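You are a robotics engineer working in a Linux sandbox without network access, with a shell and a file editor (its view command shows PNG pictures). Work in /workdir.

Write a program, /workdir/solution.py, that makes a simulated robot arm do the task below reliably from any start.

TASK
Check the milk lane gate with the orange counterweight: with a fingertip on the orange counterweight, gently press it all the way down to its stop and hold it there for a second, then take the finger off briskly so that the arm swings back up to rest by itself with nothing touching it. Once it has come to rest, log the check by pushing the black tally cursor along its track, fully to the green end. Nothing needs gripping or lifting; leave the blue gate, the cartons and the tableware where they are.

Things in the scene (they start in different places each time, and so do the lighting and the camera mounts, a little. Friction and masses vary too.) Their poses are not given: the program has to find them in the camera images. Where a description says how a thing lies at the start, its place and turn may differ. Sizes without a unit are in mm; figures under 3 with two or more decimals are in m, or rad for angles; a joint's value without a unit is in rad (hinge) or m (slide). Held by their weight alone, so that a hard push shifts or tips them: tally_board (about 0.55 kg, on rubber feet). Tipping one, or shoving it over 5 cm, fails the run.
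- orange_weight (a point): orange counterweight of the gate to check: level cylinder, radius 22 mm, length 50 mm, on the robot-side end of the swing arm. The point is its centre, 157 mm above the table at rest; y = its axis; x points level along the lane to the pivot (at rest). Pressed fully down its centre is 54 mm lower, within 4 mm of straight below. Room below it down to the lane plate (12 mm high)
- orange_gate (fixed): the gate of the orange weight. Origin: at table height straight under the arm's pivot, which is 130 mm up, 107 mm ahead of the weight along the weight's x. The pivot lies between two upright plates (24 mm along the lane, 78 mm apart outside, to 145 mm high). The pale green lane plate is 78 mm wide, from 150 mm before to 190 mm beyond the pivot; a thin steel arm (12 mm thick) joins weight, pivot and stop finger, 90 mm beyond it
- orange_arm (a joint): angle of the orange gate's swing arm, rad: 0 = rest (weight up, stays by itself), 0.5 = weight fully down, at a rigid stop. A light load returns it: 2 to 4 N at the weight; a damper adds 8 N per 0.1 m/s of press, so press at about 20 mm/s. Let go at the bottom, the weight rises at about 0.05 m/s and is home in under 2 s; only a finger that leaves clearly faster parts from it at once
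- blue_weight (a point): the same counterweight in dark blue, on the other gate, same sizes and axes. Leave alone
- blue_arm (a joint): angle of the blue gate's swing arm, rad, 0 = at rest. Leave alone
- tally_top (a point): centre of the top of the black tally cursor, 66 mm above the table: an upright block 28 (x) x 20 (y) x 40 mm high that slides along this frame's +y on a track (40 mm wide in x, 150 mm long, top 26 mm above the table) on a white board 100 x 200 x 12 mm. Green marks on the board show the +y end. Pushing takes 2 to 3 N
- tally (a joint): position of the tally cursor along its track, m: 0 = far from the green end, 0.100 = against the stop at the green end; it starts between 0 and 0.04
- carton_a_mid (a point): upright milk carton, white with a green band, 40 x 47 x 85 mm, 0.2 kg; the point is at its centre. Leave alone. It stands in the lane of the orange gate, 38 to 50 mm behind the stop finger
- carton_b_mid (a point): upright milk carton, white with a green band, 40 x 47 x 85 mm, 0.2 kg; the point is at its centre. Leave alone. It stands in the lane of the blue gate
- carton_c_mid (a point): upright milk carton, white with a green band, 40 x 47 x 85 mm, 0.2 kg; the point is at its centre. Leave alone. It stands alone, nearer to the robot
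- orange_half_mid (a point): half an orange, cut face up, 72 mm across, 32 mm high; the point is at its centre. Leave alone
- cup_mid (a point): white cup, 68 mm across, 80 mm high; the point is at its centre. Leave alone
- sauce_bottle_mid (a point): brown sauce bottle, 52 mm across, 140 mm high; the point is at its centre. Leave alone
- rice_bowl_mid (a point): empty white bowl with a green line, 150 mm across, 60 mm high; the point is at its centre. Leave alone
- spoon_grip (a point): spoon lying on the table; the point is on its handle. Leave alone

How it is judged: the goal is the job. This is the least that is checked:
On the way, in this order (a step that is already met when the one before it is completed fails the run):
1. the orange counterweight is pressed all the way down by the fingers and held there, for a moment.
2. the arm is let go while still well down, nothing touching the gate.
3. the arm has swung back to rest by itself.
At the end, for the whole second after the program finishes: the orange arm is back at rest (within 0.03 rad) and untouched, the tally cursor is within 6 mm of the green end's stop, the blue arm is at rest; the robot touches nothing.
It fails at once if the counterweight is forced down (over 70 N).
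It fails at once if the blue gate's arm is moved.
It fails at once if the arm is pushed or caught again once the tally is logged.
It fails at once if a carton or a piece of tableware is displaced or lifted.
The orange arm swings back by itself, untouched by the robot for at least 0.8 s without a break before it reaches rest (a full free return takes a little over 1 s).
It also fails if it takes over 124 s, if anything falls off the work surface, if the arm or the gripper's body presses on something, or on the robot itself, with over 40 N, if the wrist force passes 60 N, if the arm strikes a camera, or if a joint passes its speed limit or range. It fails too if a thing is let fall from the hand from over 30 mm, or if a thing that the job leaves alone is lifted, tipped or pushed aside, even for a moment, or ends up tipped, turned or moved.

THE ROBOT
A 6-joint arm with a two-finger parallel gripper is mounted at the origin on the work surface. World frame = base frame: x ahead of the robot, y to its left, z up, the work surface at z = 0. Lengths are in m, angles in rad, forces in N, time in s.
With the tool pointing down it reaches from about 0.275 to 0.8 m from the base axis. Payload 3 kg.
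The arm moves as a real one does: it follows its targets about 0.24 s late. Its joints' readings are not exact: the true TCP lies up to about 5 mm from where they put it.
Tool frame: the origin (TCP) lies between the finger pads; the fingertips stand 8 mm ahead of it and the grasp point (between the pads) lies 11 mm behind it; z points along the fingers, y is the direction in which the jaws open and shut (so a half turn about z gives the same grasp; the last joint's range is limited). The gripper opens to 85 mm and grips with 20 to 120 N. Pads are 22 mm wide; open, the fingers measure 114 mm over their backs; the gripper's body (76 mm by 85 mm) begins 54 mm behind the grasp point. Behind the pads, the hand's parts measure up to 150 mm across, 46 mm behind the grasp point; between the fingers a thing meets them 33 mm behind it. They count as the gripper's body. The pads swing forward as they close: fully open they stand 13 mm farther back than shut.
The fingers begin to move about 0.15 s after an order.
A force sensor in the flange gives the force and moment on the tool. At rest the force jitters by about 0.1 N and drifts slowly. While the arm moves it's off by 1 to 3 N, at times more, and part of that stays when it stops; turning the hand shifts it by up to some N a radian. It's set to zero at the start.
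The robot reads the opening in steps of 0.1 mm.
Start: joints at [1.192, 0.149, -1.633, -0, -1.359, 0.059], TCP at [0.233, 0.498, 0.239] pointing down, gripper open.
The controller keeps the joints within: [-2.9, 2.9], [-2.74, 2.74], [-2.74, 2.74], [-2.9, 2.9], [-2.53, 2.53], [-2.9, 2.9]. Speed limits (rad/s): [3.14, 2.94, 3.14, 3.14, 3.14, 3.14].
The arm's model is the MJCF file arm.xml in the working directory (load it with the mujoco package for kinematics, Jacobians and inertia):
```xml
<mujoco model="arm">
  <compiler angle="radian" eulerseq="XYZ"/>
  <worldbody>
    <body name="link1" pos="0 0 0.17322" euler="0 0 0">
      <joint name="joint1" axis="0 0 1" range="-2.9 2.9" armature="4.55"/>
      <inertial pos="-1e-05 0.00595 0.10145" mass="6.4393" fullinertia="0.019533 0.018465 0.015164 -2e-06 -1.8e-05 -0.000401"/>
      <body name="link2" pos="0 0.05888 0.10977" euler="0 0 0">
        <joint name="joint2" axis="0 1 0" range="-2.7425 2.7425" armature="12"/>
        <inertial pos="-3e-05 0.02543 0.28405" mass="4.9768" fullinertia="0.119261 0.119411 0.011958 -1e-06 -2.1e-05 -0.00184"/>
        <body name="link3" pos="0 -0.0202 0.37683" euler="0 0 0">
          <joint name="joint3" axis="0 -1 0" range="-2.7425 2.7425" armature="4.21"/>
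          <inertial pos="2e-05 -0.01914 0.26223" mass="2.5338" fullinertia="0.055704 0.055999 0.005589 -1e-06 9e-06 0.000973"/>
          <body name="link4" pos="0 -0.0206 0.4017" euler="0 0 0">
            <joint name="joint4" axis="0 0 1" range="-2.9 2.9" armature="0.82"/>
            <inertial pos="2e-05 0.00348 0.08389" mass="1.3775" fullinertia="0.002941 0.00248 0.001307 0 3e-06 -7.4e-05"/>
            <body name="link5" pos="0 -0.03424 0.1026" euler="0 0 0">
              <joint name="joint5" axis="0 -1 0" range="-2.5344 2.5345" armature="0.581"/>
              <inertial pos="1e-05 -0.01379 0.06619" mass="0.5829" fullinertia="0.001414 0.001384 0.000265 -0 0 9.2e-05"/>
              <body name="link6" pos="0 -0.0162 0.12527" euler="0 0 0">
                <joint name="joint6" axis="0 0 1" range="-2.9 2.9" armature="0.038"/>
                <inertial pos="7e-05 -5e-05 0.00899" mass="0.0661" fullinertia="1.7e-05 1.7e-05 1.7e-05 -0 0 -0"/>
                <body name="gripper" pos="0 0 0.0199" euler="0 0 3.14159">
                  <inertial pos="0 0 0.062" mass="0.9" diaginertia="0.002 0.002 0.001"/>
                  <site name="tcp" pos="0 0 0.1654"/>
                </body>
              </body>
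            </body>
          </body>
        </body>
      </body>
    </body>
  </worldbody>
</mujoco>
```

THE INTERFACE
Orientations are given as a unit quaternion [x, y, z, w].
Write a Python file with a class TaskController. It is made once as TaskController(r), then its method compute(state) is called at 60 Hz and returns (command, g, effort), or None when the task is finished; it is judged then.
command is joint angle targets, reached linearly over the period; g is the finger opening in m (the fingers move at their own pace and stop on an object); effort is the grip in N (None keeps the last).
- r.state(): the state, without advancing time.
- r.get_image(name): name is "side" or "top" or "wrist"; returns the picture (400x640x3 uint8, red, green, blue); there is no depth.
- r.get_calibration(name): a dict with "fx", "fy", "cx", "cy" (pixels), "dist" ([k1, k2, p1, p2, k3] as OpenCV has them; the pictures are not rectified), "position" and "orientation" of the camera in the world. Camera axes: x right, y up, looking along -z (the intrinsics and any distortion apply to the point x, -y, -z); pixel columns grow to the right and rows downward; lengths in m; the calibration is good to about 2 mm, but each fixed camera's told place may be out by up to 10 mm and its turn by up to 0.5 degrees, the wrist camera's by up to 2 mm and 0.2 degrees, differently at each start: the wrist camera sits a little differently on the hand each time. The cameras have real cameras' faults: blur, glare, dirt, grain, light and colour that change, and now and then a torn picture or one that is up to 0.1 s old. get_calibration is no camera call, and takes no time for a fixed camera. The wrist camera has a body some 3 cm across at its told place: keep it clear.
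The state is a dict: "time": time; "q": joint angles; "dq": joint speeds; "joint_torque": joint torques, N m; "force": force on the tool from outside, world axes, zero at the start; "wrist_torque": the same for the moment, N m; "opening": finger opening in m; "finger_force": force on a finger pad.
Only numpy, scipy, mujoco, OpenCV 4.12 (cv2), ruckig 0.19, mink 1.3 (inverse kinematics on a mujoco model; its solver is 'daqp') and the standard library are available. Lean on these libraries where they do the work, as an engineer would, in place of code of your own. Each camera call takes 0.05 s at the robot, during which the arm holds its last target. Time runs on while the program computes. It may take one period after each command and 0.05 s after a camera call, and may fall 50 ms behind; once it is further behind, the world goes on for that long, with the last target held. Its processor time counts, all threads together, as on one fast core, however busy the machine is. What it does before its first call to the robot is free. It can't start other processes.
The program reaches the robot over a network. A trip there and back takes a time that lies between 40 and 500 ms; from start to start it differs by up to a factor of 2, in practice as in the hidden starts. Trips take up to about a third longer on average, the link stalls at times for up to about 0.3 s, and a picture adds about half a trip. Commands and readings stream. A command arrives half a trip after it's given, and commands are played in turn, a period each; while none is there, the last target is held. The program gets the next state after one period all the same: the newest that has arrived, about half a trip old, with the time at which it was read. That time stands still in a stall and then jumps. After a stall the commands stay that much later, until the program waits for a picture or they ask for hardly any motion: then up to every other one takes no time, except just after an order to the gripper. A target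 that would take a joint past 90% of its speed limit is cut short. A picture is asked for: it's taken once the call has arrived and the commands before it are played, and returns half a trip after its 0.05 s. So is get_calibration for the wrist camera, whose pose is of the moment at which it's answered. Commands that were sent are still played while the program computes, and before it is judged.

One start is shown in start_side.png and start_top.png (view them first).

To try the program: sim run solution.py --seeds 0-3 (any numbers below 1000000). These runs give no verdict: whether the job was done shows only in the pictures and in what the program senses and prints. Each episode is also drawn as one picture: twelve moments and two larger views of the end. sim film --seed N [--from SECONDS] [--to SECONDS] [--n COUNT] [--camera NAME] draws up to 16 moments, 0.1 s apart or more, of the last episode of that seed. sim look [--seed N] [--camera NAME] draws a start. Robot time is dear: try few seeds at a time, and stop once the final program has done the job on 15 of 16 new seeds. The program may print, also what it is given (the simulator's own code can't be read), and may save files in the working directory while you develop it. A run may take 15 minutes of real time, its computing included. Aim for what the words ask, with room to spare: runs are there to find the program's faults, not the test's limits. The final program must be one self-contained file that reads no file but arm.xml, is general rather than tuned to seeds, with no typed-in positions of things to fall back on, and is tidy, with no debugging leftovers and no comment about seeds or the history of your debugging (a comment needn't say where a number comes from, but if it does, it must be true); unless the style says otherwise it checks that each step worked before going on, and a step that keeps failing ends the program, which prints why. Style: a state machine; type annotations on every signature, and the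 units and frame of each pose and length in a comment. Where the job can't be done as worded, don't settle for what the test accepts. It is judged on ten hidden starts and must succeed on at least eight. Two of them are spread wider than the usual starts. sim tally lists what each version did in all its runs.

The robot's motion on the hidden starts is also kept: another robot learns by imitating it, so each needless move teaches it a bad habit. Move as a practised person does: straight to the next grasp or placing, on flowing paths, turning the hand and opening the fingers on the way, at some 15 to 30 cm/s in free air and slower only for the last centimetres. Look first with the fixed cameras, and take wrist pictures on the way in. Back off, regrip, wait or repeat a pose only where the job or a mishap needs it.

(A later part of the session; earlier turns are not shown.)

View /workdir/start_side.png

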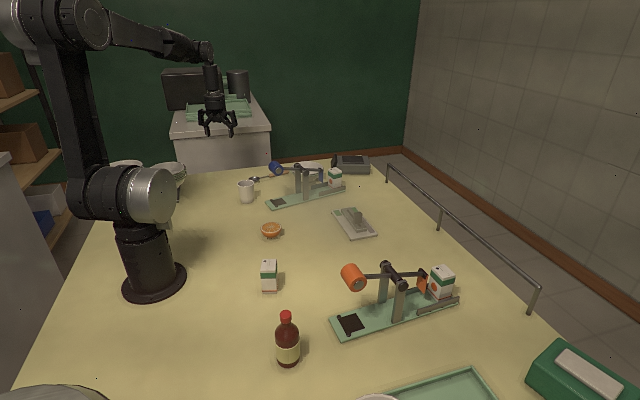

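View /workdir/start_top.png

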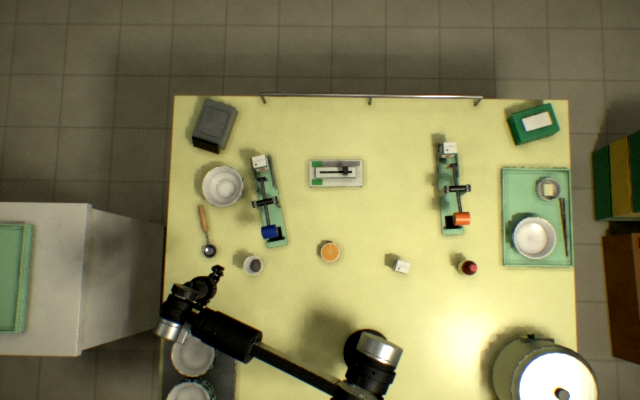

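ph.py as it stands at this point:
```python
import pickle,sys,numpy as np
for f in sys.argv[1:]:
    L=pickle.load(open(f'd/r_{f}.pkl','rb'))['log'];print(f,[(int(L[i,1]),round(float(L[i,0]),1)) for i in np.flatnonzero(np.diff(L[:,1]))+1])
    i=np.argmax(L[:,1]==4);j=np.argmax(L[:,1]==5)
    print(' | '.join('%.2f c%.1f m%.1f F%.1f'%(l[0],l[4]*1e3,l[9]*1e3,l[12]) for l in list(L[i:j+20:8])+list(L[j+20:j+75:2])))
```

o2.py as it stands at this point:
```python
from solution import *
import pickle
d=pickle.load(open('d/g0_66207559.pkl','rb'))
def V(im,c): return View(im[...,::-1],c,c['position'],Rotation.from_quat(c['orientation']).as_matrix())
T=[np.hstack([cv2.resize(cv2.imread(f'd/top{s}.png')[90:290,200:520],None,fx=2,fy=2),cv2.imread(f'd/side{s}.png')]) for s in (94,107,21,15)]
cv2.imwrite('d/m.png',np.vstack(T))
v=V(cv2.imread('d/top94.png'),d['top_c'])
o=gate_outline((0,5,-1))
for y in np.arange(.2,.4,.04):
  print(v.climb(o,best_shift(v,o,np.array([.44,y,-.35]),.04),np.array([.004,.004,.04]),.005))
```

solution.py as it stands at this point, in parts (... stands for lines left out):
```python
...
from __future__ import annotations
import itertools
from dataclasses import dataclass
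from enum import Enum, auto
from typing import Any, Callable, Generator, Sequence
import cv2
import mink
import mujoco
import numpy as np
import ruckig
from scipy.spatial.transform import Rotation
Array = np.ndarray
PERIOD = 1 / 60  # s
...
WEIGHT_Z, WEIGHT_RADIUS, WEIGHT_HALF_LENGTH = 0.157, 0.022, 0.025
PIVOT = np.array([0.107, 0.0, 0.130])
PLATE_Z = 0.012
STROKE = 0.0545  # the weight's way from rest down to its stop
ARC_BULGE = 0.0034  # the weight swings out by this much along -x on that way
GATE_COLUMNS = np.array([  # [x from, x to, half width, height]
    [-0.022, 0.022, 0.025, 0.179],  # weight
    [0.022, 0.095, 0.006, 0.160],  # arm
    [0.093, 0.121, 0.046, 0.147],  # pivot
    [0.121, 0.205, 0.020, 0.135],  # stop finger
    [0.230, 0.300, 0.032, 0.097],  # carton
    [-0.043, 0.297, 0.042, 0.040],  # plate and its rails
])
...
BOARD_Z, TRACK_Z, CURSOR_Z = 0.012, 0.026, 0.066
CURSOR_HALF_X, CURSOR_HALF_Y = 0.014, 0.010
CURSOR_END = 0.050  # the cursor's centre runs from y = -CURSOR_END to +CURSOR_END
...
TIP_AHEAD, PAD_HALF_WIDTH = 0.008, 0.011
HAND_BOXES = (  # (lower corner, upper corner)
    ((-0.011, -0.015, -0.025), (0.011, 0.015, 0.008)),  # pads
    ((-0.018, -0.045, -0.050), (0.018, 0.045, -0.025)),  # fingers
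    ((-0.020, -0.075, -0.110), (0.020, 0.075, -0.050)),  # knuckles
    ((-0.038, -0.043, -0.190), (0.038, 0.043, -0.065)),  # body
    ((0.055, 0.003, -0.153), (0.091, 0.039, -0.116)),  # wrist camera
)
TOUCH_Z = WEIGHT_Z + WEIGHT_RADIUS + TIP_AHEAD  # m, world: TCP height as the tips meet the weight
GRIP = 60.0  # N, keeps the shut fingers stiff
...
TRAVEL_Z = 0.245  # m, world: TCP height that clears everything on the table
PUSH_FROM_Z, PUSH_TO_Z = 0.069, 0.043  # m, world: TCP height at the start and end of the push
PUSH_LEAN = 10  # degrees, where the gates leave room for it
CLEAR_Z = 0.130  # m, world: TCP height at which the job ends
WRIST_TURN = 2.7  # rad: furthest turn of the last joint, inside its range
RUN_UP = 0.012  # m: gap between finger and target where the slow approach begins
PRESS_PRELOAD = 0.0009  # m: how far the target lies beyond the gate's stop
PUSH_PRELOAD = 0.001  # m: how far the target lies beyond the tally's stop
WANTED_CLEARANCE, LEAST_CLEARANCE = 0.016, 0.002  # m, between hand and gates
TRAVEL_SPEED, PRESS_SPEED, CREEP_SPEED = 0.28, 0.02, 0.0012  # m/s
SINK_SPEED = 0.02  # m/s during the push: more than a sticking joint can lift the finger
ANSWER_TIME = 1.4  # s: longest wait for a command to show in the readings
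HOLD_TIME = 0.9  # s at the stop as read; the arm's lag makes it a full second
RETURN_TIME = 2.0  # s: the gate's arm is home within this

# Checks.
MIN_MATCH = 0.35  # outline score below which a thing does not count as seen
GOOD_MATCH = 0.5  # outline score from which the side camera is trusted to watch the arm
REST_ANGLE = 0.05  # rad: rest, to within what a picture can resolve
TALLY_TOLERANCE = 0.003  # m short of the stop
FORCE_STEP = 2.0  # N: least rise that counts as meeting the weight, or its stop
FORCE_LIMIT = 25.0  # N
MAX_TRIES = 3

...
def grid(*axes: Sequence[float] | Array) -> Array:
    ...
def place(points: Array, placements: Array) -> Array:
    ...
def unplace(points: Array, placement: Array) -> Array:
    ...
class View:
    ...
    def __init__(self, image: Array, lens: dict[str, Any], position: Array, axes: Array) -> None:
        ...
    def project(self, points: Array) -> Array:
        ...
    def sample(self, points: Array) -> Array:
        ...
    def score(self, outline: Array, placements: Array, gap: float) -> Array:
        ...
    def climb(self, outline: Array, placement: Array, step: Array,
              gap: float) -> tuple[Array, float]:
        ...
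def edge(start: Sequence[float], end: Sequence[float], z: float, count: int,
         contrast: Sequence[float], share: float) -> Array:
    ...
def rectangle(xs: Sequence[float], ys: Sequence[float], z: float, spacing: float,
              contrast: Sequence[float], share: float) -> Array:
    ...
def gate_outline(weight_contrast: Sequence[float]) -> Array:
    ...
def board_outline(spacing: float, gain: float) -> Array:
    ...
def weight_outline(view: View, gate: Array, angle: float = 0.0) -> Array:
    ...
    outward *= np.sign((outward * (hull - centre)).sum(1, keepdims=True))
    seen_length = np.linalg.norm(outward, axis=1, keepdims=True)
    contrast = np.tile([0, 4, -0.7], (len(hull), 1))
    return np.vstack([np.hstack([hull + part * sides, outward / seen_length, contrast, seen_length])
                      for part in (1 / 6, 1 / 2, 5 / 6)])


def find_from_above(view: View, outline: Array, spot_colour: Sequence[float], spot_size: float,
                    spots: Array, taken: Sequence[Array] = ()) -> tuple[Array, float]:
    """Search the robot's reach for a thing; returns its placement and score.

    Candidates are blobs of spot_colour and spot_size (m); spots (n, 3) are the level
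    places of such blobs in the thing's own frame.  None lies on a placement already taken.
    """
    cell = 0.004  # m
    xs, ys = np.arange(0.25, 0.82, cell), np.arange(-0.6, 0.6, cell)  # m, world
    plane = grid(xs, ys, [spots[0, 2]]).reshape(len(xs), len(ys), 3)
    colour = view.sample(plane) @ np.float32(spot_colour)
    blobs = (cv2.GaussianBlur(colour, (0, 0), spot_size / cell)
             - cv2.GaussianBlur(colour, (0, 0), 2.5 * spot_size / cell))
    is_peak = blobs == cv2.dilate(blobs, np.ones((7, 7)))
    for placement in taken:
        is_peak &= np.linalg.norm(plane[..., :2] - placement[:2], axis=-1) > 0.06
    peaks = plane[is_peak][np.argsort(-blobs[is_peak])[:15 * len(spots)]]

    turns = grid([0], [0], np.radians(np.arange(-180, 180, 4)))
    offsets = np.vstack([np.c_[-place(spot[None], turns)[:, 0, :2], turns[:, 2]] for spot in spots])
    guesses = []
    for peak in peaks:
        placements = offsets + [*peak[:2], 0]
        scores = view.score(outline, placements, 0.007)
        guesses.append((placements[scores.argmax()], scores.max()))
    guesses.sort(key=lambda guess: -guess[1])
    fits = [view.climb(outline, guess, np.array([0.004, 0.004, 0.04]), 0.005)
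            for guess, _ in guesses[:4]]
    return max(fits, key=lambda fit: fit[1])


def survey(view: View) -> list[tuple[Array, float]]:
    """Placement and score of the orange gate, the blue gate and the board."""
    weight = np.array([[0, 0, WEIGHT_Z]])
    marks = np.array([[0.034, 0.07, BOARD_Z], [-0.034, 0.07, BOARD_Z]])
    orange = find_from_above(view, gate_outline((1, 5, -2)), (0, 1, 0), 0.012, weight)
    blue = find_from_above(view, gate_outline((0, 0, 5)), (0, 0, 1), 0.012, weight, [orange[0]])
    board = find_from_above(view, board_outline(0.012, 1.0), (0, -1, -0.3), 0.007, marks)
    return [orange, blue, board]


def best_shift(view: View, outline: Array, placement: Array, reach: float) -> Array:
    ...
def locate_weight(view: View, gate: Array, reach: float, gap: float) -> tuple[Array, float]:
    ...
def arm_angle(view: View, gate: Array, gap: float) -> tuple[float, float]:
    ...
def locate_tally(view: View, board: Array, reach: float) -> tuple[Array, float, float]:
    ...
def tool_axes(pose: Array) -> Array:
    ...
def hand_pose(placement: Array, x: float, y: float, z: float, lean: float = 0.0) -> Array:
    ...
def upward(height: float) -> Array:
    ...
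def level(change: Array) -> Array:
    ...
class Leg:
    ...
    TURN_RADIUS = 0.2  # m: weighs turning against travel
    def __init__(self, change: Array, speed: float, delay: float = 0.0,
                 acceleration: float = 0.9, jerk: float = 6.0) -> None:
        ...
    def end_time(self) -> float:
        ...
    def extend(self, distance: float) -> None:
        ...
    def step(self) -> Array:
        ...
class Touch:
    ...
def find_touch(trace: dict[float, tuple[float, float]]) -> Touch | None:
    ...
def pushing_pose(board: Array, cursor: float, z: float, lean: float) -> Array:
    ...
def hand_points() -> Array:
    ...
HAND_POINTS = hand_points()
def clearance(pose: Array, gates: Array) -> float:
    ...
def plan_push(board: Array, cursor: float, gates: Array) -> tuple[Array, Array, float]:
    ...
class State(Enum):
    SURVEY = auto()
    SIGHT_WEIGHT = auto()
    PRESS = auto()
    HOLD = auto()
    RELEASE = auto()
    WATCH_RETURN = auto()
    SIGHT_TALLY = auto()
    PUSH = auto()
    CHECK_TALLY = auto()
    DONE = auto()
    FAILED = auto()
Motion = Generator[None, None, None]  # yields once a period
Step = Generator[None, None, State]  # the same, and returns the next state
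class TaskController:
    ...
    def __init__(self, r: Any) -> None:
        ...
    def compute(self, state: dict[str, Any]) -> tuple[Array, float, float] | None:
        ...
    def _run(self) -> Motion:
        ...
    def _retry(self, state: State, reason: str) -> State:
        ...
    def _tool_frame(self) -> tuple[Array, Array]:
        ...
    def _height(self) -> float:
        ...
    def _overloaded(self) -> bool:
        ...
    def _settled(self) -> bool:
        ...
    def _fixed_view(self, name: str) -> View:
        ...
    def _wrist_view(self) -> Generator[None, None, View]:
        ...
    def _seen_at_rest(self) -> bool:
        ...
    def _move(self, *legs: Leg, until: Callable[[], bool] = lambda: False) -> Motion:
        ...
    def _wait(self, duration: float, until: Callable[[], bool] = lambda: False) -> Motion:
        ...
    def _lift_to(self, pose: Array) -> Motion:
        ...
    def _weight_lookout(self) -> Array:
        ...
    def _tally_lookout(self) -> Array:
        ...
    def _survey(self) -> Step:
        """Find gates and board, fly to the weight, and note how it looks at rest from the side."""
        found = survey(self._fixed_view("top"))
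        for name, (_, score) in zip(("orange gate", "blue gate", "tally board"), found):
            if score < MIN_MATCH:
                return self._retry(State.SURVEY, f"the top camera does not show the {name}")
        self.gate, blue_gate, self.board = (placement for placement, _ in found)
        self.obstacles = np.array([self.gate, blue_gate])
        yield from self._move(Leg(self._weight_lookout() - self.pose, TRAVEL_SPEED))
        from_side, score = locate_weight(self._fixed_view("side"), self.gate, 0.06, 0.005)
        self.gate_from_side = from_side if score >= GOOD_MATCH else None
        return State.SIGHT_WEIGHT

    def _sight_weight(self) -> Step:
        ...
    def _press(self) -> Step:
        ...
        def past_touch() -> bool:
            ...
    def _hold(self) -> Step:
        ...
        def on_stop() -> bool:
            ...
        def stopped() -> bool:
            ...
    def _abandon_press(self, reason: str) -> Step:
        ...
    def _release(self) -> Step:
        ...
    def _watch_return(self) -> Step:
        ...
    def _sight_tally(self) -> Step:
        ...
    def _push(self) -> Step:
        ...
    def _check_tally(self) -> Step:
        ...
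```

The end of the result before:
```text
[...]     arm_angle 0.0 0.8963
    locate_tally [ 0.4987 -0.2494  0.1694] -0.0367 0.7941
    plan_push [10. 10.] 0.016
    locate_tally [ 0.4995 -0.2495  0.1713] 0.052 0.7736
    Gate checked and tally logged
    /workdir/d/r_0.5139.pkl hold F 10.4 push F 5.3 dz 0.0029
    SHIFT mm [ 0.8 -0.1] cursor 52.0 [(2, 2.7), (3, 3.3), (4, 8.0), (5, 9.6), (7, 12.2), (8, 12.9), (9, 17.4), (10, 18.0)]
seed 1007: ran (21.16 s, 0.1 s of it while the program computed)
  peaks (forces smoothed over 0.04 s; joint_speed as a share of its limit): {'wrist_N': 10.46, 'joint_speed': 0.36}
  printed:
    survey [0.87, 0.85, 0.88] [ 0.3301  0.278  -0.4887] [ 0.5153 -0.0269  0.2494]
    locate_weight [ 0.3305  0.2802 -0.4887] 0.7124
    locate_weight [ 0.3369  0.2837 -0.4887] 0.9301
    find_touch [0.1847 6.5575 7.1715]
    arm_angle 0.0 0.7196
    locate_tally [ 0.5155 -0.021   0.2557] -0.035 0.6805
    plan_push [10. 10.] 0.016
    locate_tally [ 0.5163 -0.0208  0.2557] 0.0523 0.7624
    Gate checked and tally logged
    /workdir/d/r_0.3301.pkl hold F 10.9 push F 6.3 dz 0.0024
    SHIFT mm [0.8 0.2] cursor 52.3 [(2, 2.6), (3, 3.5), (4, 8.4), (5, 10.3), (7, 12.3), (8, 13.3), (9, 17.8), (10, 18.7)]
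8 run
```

```bash
cd /workdir; python ph.py 0.3530; sim look --seed 1001 --camera side; python -c "
import pickle,cv2,numpy as np,glob,os
d=pickle.load(open('d/r_0.4681.pkl','rb'));s=cv2.imread(max(glob.glob('pics/look*'),key=os.path.getmtime))
cv2.imwrite('d/m.png',np.hstack([cv2.resize(d['pics'][0][0][60:310,170:570,::-1],(1280,800)),cv2.resize(s[130:400,200:560],(600,450)).repeat(2,0)[:800]*0+cv2.copyMakeBorder(cv2.resize(s[130:400,200:560],(600,450)),0,350,0,0,0)]))"
```

View /workdir/d/m.png

```text
0.3530 [(2, 4.5), (3, 5.3), (4, 10.1), (5, 13.6), (7, 15.5), (8, 16.4), (9, 20.8), (10, 21.6)]
10.07 c130.4 m143.4 F6.1 | 10.21 c130.4 m140.8 F6.4 | 10.32 c130.4 m138.4 F6.5 | 10.47 c130.4 m135.6 F6.3 | 10.61 c130.4 m132.8 F5.8 | 10.73 c130.4 m131.3 F4.8 | 10.80 c130.4 m130.9 F4.5 | 11.01 c130.4 m130.6 F4.2 | 11.10 c130.4 m130.5 F4.6 | 11.25 c130.4 m130.5 F4.6 | 11.38 c130.4 m130.4 F4.5 | 11.53 c130.4 m130.4 F4.2 | 11.67 c130.2 m130.4 F3.9 | 11.75 c130.0 m130.4 F4.2 | 11.93 c129.9 m130.4 F4.4 | 12.04 c129.7 m130.4 F4.5 | 12.13 c129.6 m130.4 F4.1 | 12.28 c129.4 m130.2 F4.7 | 12.46 c129.2 m130.1 F5.9 | 12.61 c129.1 m130.1 F7.3 | 12.74 c128.9 m130.0 F8.6 | 12.88 c128.9 m130.0 F9.7 | 13.01 c128.9 m130.0 F12.1 | 13.12 c128.9 m130.0 F13.4 | 13.27 c128.9 m130.0 F14.8 | 13.41 c128.9 m130.0 F15.1 | 13.54 c128.9 m130.0 F15.7 | 13.66 c129.2 m129.9 F15.8 | 13.79 c152.7 m130.0 F15.9 | 13.93 c192.7 m130.0 F16.0 | 13.98 c207.7 m129.9 F15.6 | 14.02 c217.7 m129.9 F15.6 | 14.06 c227.5 m130.0 F15.6 | 14.09 c236.0 m129.9 F15.8 | 14.12 c241.8 m129.9 F16.0 | 14.14 c244.4 m129.9 F16.1 | 14.18 c245.0 m130.0 F15.7 | 14.21 c245.0 m130.0 F15.5 | 14.24 c245.0 m129.9 F15.6 | 14.26 c245.0 m129.9 F15.9 | 14.29 c245.0 m130.0 F15.0 | 14.32 c245.0 m130.3 F1.6 | 14.38 c245.0 m133.3 F-2.1 | 14.41 c245.0 m137.6 F-1.6 | 14.44 c245.0 m143.6 F-1.5 | 14.50 c245.0 m157.1 F-0.9 | 14.53 c245.0 m165.9 F-1.3 | 14.57 c245.0 m175.0 F-0.7 | 14.60 c245.0 m184.3 F-0.6 | 14.63 c245.0 m193.4 F-0.7 | 14.67 c245.0 m201.9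 F0.7 | 14.69 c245.0 m207.7 F0.8 | 14.72 c245.0 m214.4 F0.5 | 14.76 c245.0 m219.7 F0.7 | 14.78 c245.0 m221.9 F0.7 | 14.81 c245.0 m225.5 F1.2 | 14.84 c245.0 m228.2 F0.7 | 14.89 c245.0 m231.9 F0.3
picture: /workdir/pics/look_287.png
```

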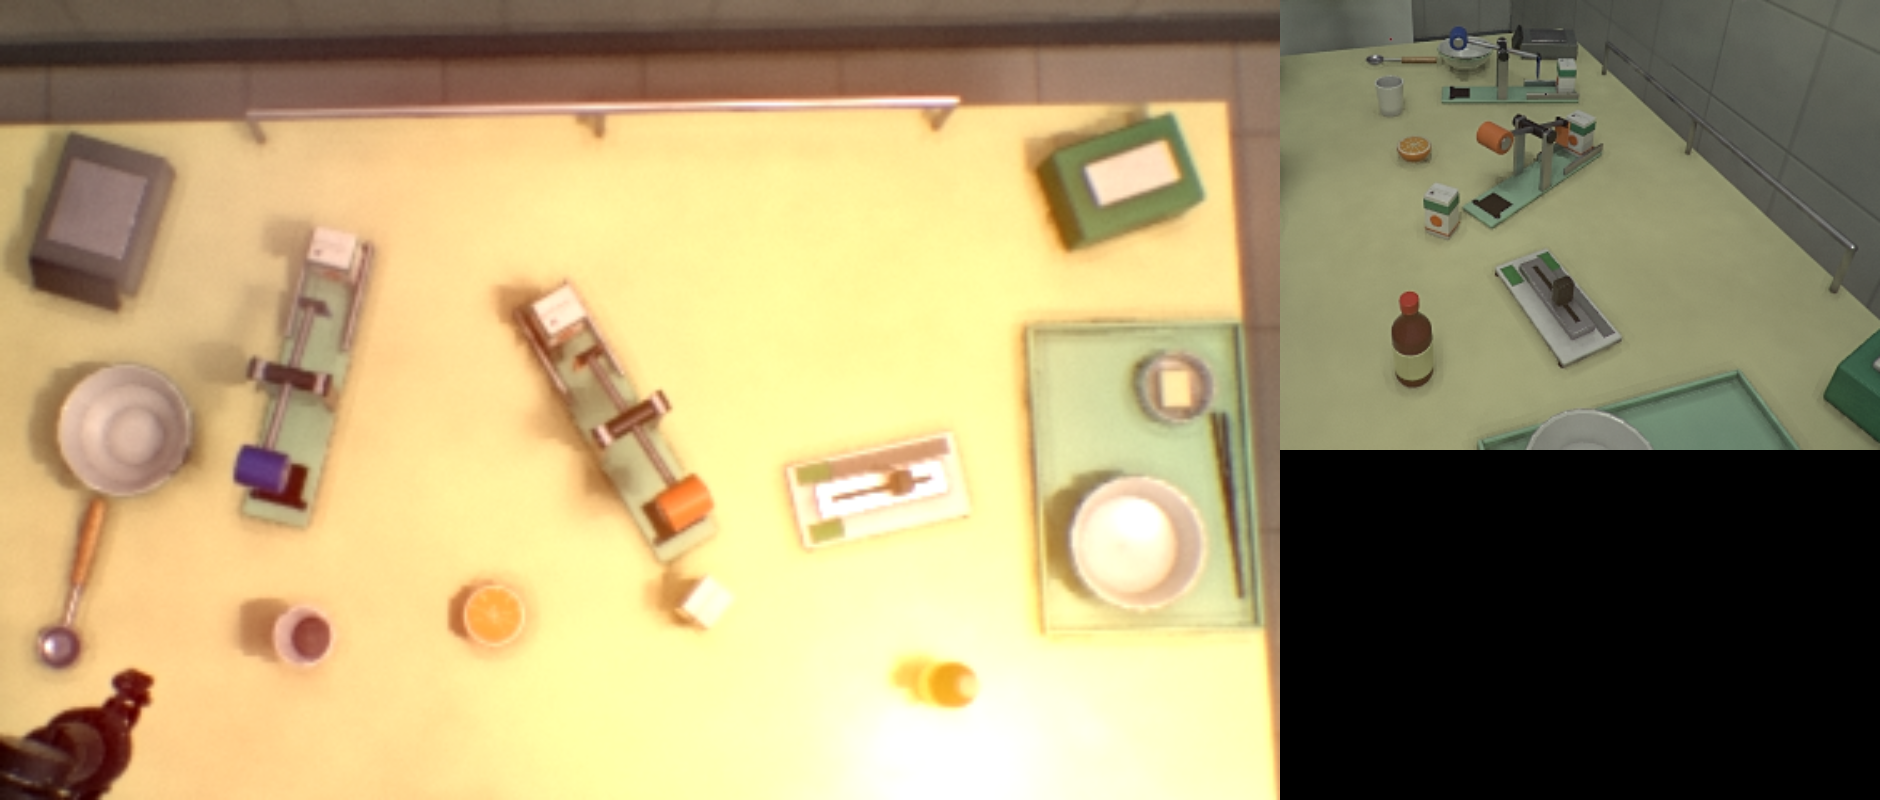

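```bash
cd /workdir; for s in 1001 $(seq 140 339); do for c in top side; do f=$(sim look --seed $s --camera $c | sed 's/picture: //'); mv $f d/$c$s.png; done; done
cat > o4.py <<'E'
from solution import *
import pickle
from multiprocessing import Pool
cv2.setNumThreads(1)
d=pickle.load(open('d/g0_66207559.pkl','rb'))
def V(n,s):
    c=d[n+'_c'];return View(cv2.imread(f'd/{n}{s}.png')[...,::-1],c,c['position'],Rotation.from_quat(c['orientation']).as_matrix())
def run(s):
    a,b=survey(V('top',s)),survey(V('side',s))
    return [s,*[x[1] for x in a],*[x[1] for x in b],*[np.linalg.norm((x[0]-y[0])*[1,1,.2]) for x,y in zip(a,b)],*[x[0][2] for x in a]]
R=np.array(Pool(4).map(run,[*range(340),1001]));np.set_printoptions(precision=2,suppress=True,linewidth=200,threshold=9999)
print(np.median(R,0),(R[:,7:10]>.12).mean(0));print(R[(R[:,1:4].min(1)<.66)|(np.abs(R[:,10:]).max(1)>.9)])
for k in range(3): print('disagree',k,np.sort(R[R[:,7+k]>.12,4+k])[-8:],R[R[:,7+k]>.12,1+k].min(initial=9),'agree',np.percentile(R[R[:,7+k]<.12,4+k],[5,25,50]))
E
OMP_NUM_THREADS=1 python o4.py
```

```text
[170.     0.85   0.88   0.93   0.45   0.45   0.69   0.05   0.05   0.03   0.04   0.04   0.01] [0.19 0.21 0.02]
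[[   0.      0.82    0.89    0.6     0.39    0.42    0.67    0.03    0.15    0.03   -0.14    0.3    -0.49]
 [  39.      0.64    0.84    0.9     0.53    0.55    0.84    0.02    0.05    0.02   -0.61   -0.07    0.12]
 [ 181.      0.87    0.92    0.98    0.61    0.37    0.51    0.02    0.07    0.03    0.26    0.2     0.91]
 [1001.      0.61    0.77    0.32    0.58    0.53    0.81    0.02    0.04    0.76    0.54   -0.21    1.76]]
disagree 0 [0.44 0.44 0.44 0.45 0.45 0.45 0.46 0.48] 0.7274189270719505 agree [0.35 0.42 0.48]
disagree 1 [0.44 0.44 0.44 0.44 0.44 0.45 0.47 0.52] 0.768736311141012 agree [0.35 0.42 0.48]
disagree 2 [0.33 0.33 0.35 0.36 0.39 0.51 0.81] 0.3219116664819531 agree [0.44 0.58 0.7 ]
```

```bash
cd /workdir; python - <<'E'
s=open('solution.py').read()
def rep(a,b):
    global s
    assert s.count(a)==1,a
    s=s.replace(a,b)
rep("(0, -1, -0.3), 0.007","(-0.3, -1, -0.4), 0.007")
rep("[:15 * len(spots)]","[:18 * len(spots)]")
rep('''        found = survey(self._fixed_view("top"))
''','''        found = survey(self._fixed_view("top"))
        if min(score for _, score in found) < GOOD_MATCH:  # glare or dirt: ask the other camera
            found = [max(fits, key=lambda fit: fit[1])
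                     for fits in zip(found, survey(self._fixed_view("side")))]
''')
rep('f"the top camera does not show the {name}"','f"neither fixed camera shows the {name}"')
rep("from which the side camera is trusted to watch the arm","from which one fixed camera is trusted on its own")
s=s.replace("find_from_above","find_thing")
open('solution.py','w').write(s)
E
OMP_NUM_THREADS=1 python o4.py; sim run dev.py --seeds 1001,181 | grep -v drawn
```

```text
[170.     0.85   0.88   0.93   0.45   0.45   0.69   0.05   0.05   0.03   0.04   0.04   0.01] [0.2  0.21 0.02]
[[   0.      0.82    0.89    0.6     0.39    0.42    0.67    0.03    0.15    0.03   -0.14    0.3    -0.49]
 [  39.      0.64    0.84    0.9     0.53    0.55    0.84    0.02    0.05    0.02   -0.61   -0.07    0.12]
 [ 181.      0.87    0.92    0.98    0.61    0.37    0.51    0.02    0.07    0.03    0.26    0.2     0.91]
 [1001.      0.61    0.77    0.42    0.58    0.53    0.81    0.02    0.04    0.03    0.54   -0.21    0.25]]
disagree 0 [0.44 0.44 0.44 0.45 0.45 0.45 0.46 0.48] 0.7274189270719505 agree [0.36 0.42 0.48]
disagree 1 [0.44 0.44 0.44 0.44 0.44 0.45 0.47 0.52] 0.768736311141012 agree [0.35 0.42 0.49]
disagree 2 [0.3  0.31 0.33 0.33 0.33 0.36 0.51] 0.9026313446529703 agree [0.44 0.59 0.7 ]
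seed 1001: ran (21.49 s, 0.18 s of it while the program computed)
  peaks (forces smoothed over 0.04 s; joint_speed as a share of its limit): {'wrist_N': 13.87, 'joint_speed': 0.34}
  printed:
    survey [0.61, 0.78, 0.41] [ 0.4681 -0.0751  0.4985] [ 0.4902 -0.3106  0.1976]
    survey [0.53, 0.6, 0.82] [ 0.461  -0.071   0.5091] [ 0.4953 -0.3022  0.1751]
    locate_weight [ 0.4731 -0.0616  0.4985] 0.9016
    locate_weight [ 0.4651 -0.0721  0.4985] 0.8626
    find_touch [0.1846 6.8571 6.8046]
    arm_angle 0.0 0.8868
    locate_tally [ 0.4878 -0.3103  0.1988] -0.0165 0.7862
    plan_push [10. 10.] 0.016
    locate_tally [ 0.4883 -0.3114  0.1973] 0.0518 0.7133
    Gate checked and tally logged
    /workdir/d/r_0.4681.pkl hold F 13.0 push F 3.3 dz 0.0025
    SHIFT mm [ 0.5 -1. ] cursor 51.8 [(2, 4.5), (3, 5.5), (4, 10.2), (5, 11.9), (7, 13.5), (8, 14.3), (9, 18.6), (10, 19.3)]
seed 181: ran (21.18 s, 0.11 s of it while the program computed)
  peaks (forces smoothed over 0.04 s; joint_speed as a share of its limit): {'wrist_N': 10.7, 'joint_speed': 0.32}
  printed:
    survey [0.88, 0.92, 0.98] [ 0.446  -0.262   0.2694] [0.4848 0.1131 0.9226]
    locate_weight [ 0.4588 -0.2621  0.2694] 0.9334
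    locate_weight [ 0.4454 -0.269   0.2694] 0.8524
    find_touch [0.1846 6.0131 6.3308]
    arm_angle 0.0 0.9333
    locate_tally [0.4818 0.1018 0.9269] -0.0375 0.803
    plan_push [10. 10.] 0.016
    locate_tally [0.4837 0.1004 0.9251] 0.052 0.7516
    Gate checked and tally logged
    /workdir/d/r_0.4460.pkl hold F 10.0 push F 6.0 dz 0.0027
    SHIFT mm [ 1.9 -1.3] cursor 52.0 [(2, 4.3), (3, 5.1), (4, 9.7), (5, 11.5), (7, 13.4), (8, 14.1), (9, 18.4), (10, 19.1)]
2 run
```

```bash
cd /workdir; sed -n 1,100p solution.py; echo ...; sed -n '/^class TaskController/,$p' solution.py; python -m pyflakes solution.py 2>&1 | head
```

```text
"""Check the orange lane gate with a fingertip, then log the check on the tally board.

The top camera finds the gates and the board, the wrist camera refines each target on
the way in, and the side camera confirms that the gate's arm has swung back.  The link
is too slow to stop on a force, so hard stops are predicted and confirmed afterwards:
the gate's from the height of first touch, the tally's from the wrist picture.

The board slides almost as easily as its cursor.  So the finger leans over the cursor
and slips down its back while pushing, which bears the board down on its feet.

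Units are m, rad, N and s throughout.  Frames:
  world  the robot's base: x ahead, y left, z up, table at z = 0.
  tool   origin at the TCP, z along the fingers, x towards the wrist camera.
  gate   origin on the table under the weight at rest, x along the lane, z up.
  board  origin on the table under the board's centre, y to the green end, z up.
A *placement* is [x, y, yaw] of a gate or board frame in the world.
A *pose* is [x, y, z, yaw, lean] of the TCP in the world: fingers down, tool x heading
along yaw, and the hand leaning over towards that heading by lean.
"""
from __future__ import annotations

import itertools
from dataclasses import dataclass
from enum import Enum, auto
from typing import Any, Callable, Generator, Sequence

import cv2
import mink
import mujoco
import numpy as np
import ruckig
from scipy.spatial.transform import Rotation

Array = np.ndarray
PERIOD = 1 / 60  # s

# Gate: lengths in m, gate frame.
WEIGHT_Z, WEIGHT_RADIUS, WEIGHT_HALF_LENGTH = 0.157, 0.022, 0.025
PIVOT = np.array([0.107, 0.0, 0.130])
PLATE_Z = 0.012
STROKE = 0.0545  # the weight's way from rest down to its stop
ARC_BULGE = 0.0034  # the weight swings out by this much along -x on that way
GATE_COLUMNS = np.array([  # [x from, x to, half width, height]
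    [-0.022, 0.022, 0.025, 0.179],  # weight
    [0.022, 0.095, 0.006, 0.160],  # arm
    [0.093, 0.121, 0.046, 0.147],  # pivot
    [0.121, 0.205, 0.020, 0.135],  # stop finger
    [0.230, 0.300, 0.032, 0.097],  # carton
    [-0.043, 0.297, 0.042, 0.040],  # plate and its rails
])

# Tally: lengths in m, board frame.
BOARD_Z, TRACK_Z, CURSOR_Z = 0.012, 0.026, 0.066
CURSOR_HALF_X, CURSOR_HALF_Y = 0.014, 0.010
CURSOR_END = 0.050  # the cursor's centre runs from y = -CURSOR_END to +CURSOR_END

# Shut hand: lengths in m, tool frame.
TIP_AHEAD, PAD_HALF_WIDTH = 0.008, 0.011
HAND_BOXES = (  # (lower corner, upper corner)
    ((-0.011, -0.015, -0.025), (0.011, 0.015, 0.008)),  # pads
    ((-0.018, -0.045, -0.050), (0.018, 0.045, -0.025)),  # fingers
    ((-0.020, -0.075, -0.110), (0.020, 0.075, -0.050)),  # knuckles
    ((-0.038, -0.043, -0.190), (0.038, 0.043, -0.065)),  # body
    ((0.055, 0.003, -0.153), (0.091, 0.039, -0.116)),  # wrist camera
)
TOUCH_Z = WEIGHT_Z + WEIGHT_RADIUS + TIP_AHEAD  # m, world: TCP height as the tips meet the weight
GRIP = 60.0  # N, keeps the shut fingers stiff

# Motion.
TRAVEL_Z = 0.245  # m, world: TCP height that clears everything on the table
PUSH_FROM_Z, PUSH_TO_Z = 0.069, 0.043  # m, world: TCP height at the start and end of the push
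PUSH_LEAN = 10  # degrees, where the gates leave room for it
CLEAR_Z = 0.130  # m, world: TCP height at which the job ends
WRIST_TURN = 2.7  # rad: furthest turn of the last joint, inside its range
RUN_UP = 0.012  # m: gap between finger and target where the slow approach begins
PRESS_PRELOAD = 0.0009  # m: how far the target lies beyond the gate's stop
PUSH_PRELOAD = 0.001  # m: how far the target lies beyond the tally's stop
WANTED_CLEARANCE, LEAST_CLEARANCE = 0.016, 0.002  # m, between hand and gates
TRAVEL_SPEED, PRESS_SPEED, CREEP_SPEED = 0.28, 0.02, 0.0012  # m/s
SINK_SPEED = 0.02  # m/s during the push: more than a sticking joint can lift the finger
ANSWER_TIME = 1.4  # s: longest wait for a command to show in the readings
HOLD_TIME = 0.9  # s at the stop as read; the arm's lag makes it a full second
RETURN_TIME = 2.0  # s: the gate's arm is home within this

# Checks.
MIN_MATCH = 0.35  # outline score below which a thing does not count as seen
GOOD_MATCH = 0.5  # outline score from which one fixed camera is trusted on its own
REST_ANGLE = 0.05  # rad: rest, to within what a picture can resolve
TALLY_TOLERANCE = 0.003  # m short of the stop
FORCE_STEP = 2.0  # N: least rise that counts as meeting the weight, or its stop
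FORCE_LIMIT = 25.0  # N
MAX_TRIES = 3


# ------------------------------------------------------------------------------ vision

def grid(*axes: Sequence[float] | Array) -> Array:
    """Every combination of the axes' values, one to a row."""
    return np.stack(np.meshgrid(*axes, indexing="ij"), -1).reshape(-1, len(axes))

...
class TaskController:
    """Runs one generator per state; each yields once a period with self.pose as the target."""

    def __init__(self, r: Any) -> None:
        self.robot = r
        model = mujoco.MjModel.from_xml_path("arm.xml")
        self.target, self.measured = mink.Configuration(model), mink.Configuration(model)
        self.ik_task = mink.FrameTask("tcp", "site", position_cost=1.0, orientation_cost=1.0)
        self.reading: dict[str, Any] = r.state()
        self.target.update(self.reading["q"])
        position, axes = self._tool_frame()
        self.pose = np.array([*position, np.arctan2(axes[1, 0], axes[0, 0]), 0.0])  # as sent

        self.wrist_lens: dict[str, Any] = r.get_calibration("wrist")
        self.wrist_offset = axes.T @ (self.wrist_lens["position"] - position)  # m, tool frame
        self.wrist_axes = axes.T @ Rotation.from_quat(self.wrist_lens["orientation"]).as_matrix()

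        self.gate, self.board = np.zeros(3), np.zeros(3)  # placements, the latest estimates
        self.obstacles = np.zeros((2, 3))  # both gates' placements, for clearance at the board
        self.gate_from_side: Array | None = None  # placement as the side camera sees it
        self.cursor = 0.0  # m, board frame y
        self.height_error = 0.0  # m: true TCP height less the one read
        self.touch = Touch(TOUCH_Z, 0.0, 0.0)  # the finger's landing on the weight, as read
        self.release_time = 0.0  # s
        self.at_rest = False
        self.failures = dict.fromkeys(State, 0)
        self.state = State.SURVEY
        self.program = self._run()

    def compute(self, state: dict[str, Any]) -> tuple[Array, float, float] | None:
        """Joint targets, finger opening (m) and grip (N) for the next period; None at the end."""
        self.reading = state
        try:
            next(self.program)
        except StopIteration:
            return None
        self.ik_task.set_target(mink.SE3.from_rotation_and_translation(
            mink.SO3.from_matrix(tool_axes(self.pose)), self.pose[:3]))
        for _ in range(2):
            velocity = mink.solve_ik(self.target, [self.ik_task], PERIOD, "daqp", 1e-8)
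            self.target.integrate_inplace(velocity, PERIOD)
        return self.target.q.copy(), 0.0, GRIP

    def _run(self) -> Motion:
        steps: dict[State, Callable[[], Step]] = {
            State.SURVEY: self._survey, State.SIGHT_WEIGHT: self._sight_weight,
            State.PRESS: self._press, State.HOLD: self._hold, State.RELEASE: self._release,
            State.WATCH_RETURN: self._watch_return, State.SIGHT_TALLY: self._sight_tally,
            State.PUSH: self._push, State.CHECK_TALLY: self._check_tally}
        while self.state in steps:
            self.state = yield from steps[self.state]()

    def _retry(self, state: State, reason: str) -> State:
        """The state to go on with after the present one failed."""
        self.failures[self.state] += 1
        if self.failures[self.state] >= MAX_TRIES:
            print(f"Giving up in {self.state.name}: {reason}")
            return State.FAILED
        print(f"{self.state.name}: {reason}; trying again")
        return state

    # Sensing.

    def _tool_frame(self) -> tuple[Array, Array]:
        """TCP position (m) and tool axes in the world, by the joints' readings."""
        self.measured.update(self.reading["q"])
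        frame = self.measured.get_transform_frame_to_world("tcp", "site")
        return frame.translation(), frame.rotation().as_matrix()

    def _height(self) -> float:
        """TCP height (m, world) by the joints' readings."""
        return float(self._tool_frame()[0][2])

    def _overloaded(self) -> bool:
        return bool(np.linalg.norm(self.reading["force"]) > FORCE_LIMIT)

    def _settled(self) -> bool:
        """Whether the arm has all but arrived: it will stand still by the time of a picture."""
        return bool(np.linalg.norm(self._tool_frame()[0] - self.pose[:3]) < 0.005
                    and np.abs(self.reading["dq"]).max() < 0.03)

    def _fixed_view(self, name: str) -> View:
        lens, image = self.robot.get_calibration(name), self.robot.get_image(name)
        self.reading = self.robot.state()
        axes = Rotation.from_quat(lens["orientation"]).as_matrix()
        return View(image, lens, lens["position"], axes)

    def _wrist_view(self) -> Generator[None, None, View]:
        yield from self._wait(ANSWER_TIME, until=self._settled)
        image = self.robot.get_image("wrist")
        self.reading = self.robot.state()
        position, axes = self._tool_frame()
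        position = position + axes @ self.wrist_offset + [0, 0, self.height_error]
        return View(image, self.wrist_lens, position, axes @ self.wrist_axes)

    def _seen_at_rest(self) -> bool:
        """Whether the side camera shows the weight where it stood before the press."""
        angle, score = arm_angle(self._fixed_view("side"), self.gate_from_side, 0.005)
        return score >= MIN_MATCH and angle <= REST_ANGLE

    # Moving.

    def _move(self, *legs: Leg, until: Callable[[], bool] = lambda: False) -> Motion:
        """Play the legs to their ends, or until the condition holds."""
        while not until() and not all(leg.done for leg in legs):
            self.pose = self.pose + sum(leg.step() for leg in legs)
            yield

    def _wait(self, duration: float, until: Callable[[], bool] = lambda: False) -> Motion:
        """Keep the target for duration (s), or until the condition holds."""
        for _ in range(round(duration / PERIOD)):
            if until():
                return
            yield

    def _lift_to(self, pose: Array) -> Motion:
        """Rise briskly to the height of a pose, curving over to it once well off the work."""
        change = pose - self.pose
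        yield from self._move(Leg(upward(change[2]), 0.3, acceleration=3.0, jerk=40.0),
                              Leg(level(change), TRAVEL_SPEED, delay=0.2))

    def _weight_lookout(self) -> Array:
        """The pose that shows the wrist camera the weight, just ahead of the fingers."""
        return hand_pose(self.gate, 0, -0.02, TRAVEL_Z)

    def _tally_lookout(self) -> Array:
        """The pose that shows the wrist camera the whole board."""
        return hand_pose(self.board, 0, -0.027, TRAVEL_Z)

    # States.

    def _survey(self) -> Step:
        """Find gates and board, fly to the weight, and note how it looks at rest from the side."""
        found = survey(self._fixed_view("top"))
        if min(score for _, score in found) < GOOD_MATCH:  # glare or dirt: ask the other camera
            found = [max(fits, key=lambda fit: fit[1])
                     for fits in zip(found, survey(self._fixed_view("side")))]
        for name, (_, score) in zip(("orange gate", "blue gate", "tally board"), found):
            if score < MIN_MATCH:
                return self._retry(State.SURVEY, f"neither fixed camera shows the {name}")
        self.gate, blue_gate, self.board = (placement for placement, _ in found)
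        self.obstacles = np.array([self.gate, blue_gate])
        yield from self._move(Leg(self._weight_lookout() - self.pose, TRAVEL_SPEED))
        from_side, score = locate_weight(self._fixed_view("side"), self.gate, 0.06, 0.005)
        self.gate_from_side = from_side if score >= GOOD_MATCH else None
        return State.SIGHT_WEIGHT

    def _sight_weight(self) -> Step:
        """Refine the weight's place with the wrist camera."""
        view = yield from self._wrist_view()
        gate, score = locate_weight(view, self.gate, 0.04, 0.003)
        if score < MIN_MATCH:
            return self._retry(State.SIGHT_WEIGHT, "the wrist camera does not show the weight")
        self.gate = gate
        return State.PRESS

    def _press(self) -> Step:
        """Come down on the weight and press it to the stop, one stroke below first touch."""
        change = hand_pose(self.gate, -ARC_BULGE / 2, 0, TOUCH_Z + RUN_UP) - self.pose
        across = Leg(level(change), 0.15)
        down = Leg(upward(change[2]), 0.2, delay=max(across.end_time - 0.5, 0))
        press = Leg(upward(-STROKE), PRESS_SPEED, delay=down.end_time - 0.15)  # ends RUN_UP short
        trace: dict[float, tuple[float, float]] = {}

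        def past_touch() -> bool:
            z = self._height()
            if z < TOUCH_Z + RUN_UP:
                trace[self.reading["time"]] = (z, self.reading["force"][2])
            return z < TOUCH_Z - RUN_UP or self._overloaded()

        yield from self._move(across, down, press, until=past_touch)
        yield from self._wait(ANSWER_TIME, until=past_touch)
        touch = find_touch(trace)
        if touch is None or touch.rise < FORCE_STEP or self._overloaded():
            return (yield from self._abandon_press("the finger did not land on the weight"))
        self.touch = touch
        press.extend(TOUCH_Z + RUN_UP - touch.free_z + PRESS_PRELOAD)
        yield from self._move(press, until=self._overloaded)
        return State.HOLD

    def _hold(self) -> Step:
        """Feel the stop, creeping on if it has not been met yet, and stay on it."""
        def on_stop() -> bool:
            return (self._height() < self.touch.free_z - STROKE + 0.001
                    and self.reading["force"][2] > self.touch.load + FORCE_STEP)

        def stopped() -> bool:
            return on_stop() or self._overloaded()

        yield from self._wait(ANSWER_TIME, until=stopped)
        yield from self._move(Leg(upward(-0.008), CREEP_SPEED), until=stopped)
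        if not on_stop():
            return (yield from self._abandon_press("the weight did not come down to its stop"))
        self.height_error = TOUCH_Z - STROKE - self._height()
        overrun = self._height() - 1.3 * PRESS_PRELOAD - self.pose[2]  # m, left by creeping
        ease = Leg(upward(max(overrun, 0)), PRESS_SPEED)
        yield from self._move(ease)
        yield from self._wait(HOLD_TIME - ease.duration)
        return State.RELEASE

    def _abandon_press(self, reason: str) -> Step:
        """Lift off and let the arm swing back, to start the press again."""
        yield from self._lift_to(self._weight_lookout())
        yield from self._wait(RETURN_TIME)
        return self._retry(State.SIGHT_WEIGHT, reason)

    def _release(self) -> Step:
        """Let go briskly and, if the side camera can watch the arm, fly on to the board."""
        self.release_time = self.reading["time"]
        if self.gate_from_side is None:
            return State.WATCH_RETURN
        yield from self._lift_to(self._tally_lookout())
        return State.SIGHT_TALLY

    def _watch_return(self) -> Step:
        """Confirm with the wrist camera that the arm is back at rest, then fly to the board."""
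        yield from self._lift_to(self._weight_lookout())
        yield from self._wait(self.release_time + RETURN_TIME - self.reading["time"])
        angle, score = arm_angle((yield from self._wrist_view()), self.gate, 0.003)
        if score < MIN_MATCH or angle > 2 * REST_ANGLE:  # height shows poorly from above
            return self._retry(State.WATCH_RETURN, "the gate's arm is not back at rest")
        self.at_rest = True
        yield from self._move(Leg(self._tally_lookout() - self.pose, TRAVEL_SPEED))
        return State.SIGHT_TALLY

    def _sight_tally(self) -> Step:
        """Refine board and cursor with the wrist camera, and confirm that the arm is at rest."""
        self.at_rest = self.at_rest or self._seen_at_rest()  # while the hand settles
        board, cursor, score = locate_tally((yield from self._wrist_view()), self.board, 0.04)
        if score < MIN_MATCH:
            return self._retry(State.SIGHT_TALLY, "the wrist camera does not show the cursor")
        self.obstacles[:, :2] += (board - self.board)[:2]  # the top camera's error at this spot
        self.board, self.cursor = board, cursor
        self.at_rest = self.at_rest or self._seen_at_rest()
        return State.PUSH if self.at_rest else State.WATCH_RETURN

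    def _push(self) -> Step:
        """Come down behind the cursor, push it to its stop, and lift clear."""
        start, end, gap = plan_push(self.board, self.cursor, self.obstacles)
        if gap < LEAST_CLEARANCE:
            return self._retry(State.SIGHT_TALLY, "the gates leave no room for the hand")
        change = start - self.pose - upward(self.height_error)
        across = Leg(level(change), 0.2)
        down = Leg(upward(change[2]), TRAVEL_SPEED)
        down.delay = max(across.end_time + 0.3 - down.duration, 0)
        speed = SINK_SPEED * np.linalg.norm((end - start)[:3]) / (PUSH_FROM_Z - PUSH_TO_Z)  # m/s
        push = Leg(end - start, speed, delay=down.end_time - 0.12, acceleration=0.3)
        yield from self._move(across, down, push, until=self._overloaded)
        yield from self._wait(0.15)  # the lagging arm gets to the end before it turns back
        back = -0.01 * np.array([np.cos(end[3]), np.sin(end[3]), 0, 0, 0])
        yield from self._move(Leg(back, 0.1), Leg(upward(CLEAR_Z - self.pose[2]), 0.2, delay=0.15))
        return State.CHECK_TALLY

    def _check_tally(self) -> Step:
        """Confirm with the wrist camera that the cursor is at the green end."""
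        board, cursor, score = locate_tally((yield from self._wrist_view()), self.board, 0.04)
        if score < MIN_MATCH:
            return self._retry(State.CHECK_TALLY, "the wrist camera does not show the cursor")
        self.board, self.cursor = board, cursor
        if cursor < CURSOR_END - TALLY_TOLERANCE:
            return self._retry(State.PUSH, f"the cursor is {CURSOR_END - cursor:.4f} m short")
        print("Gate checked and tally logged")
        return State.DONE
```

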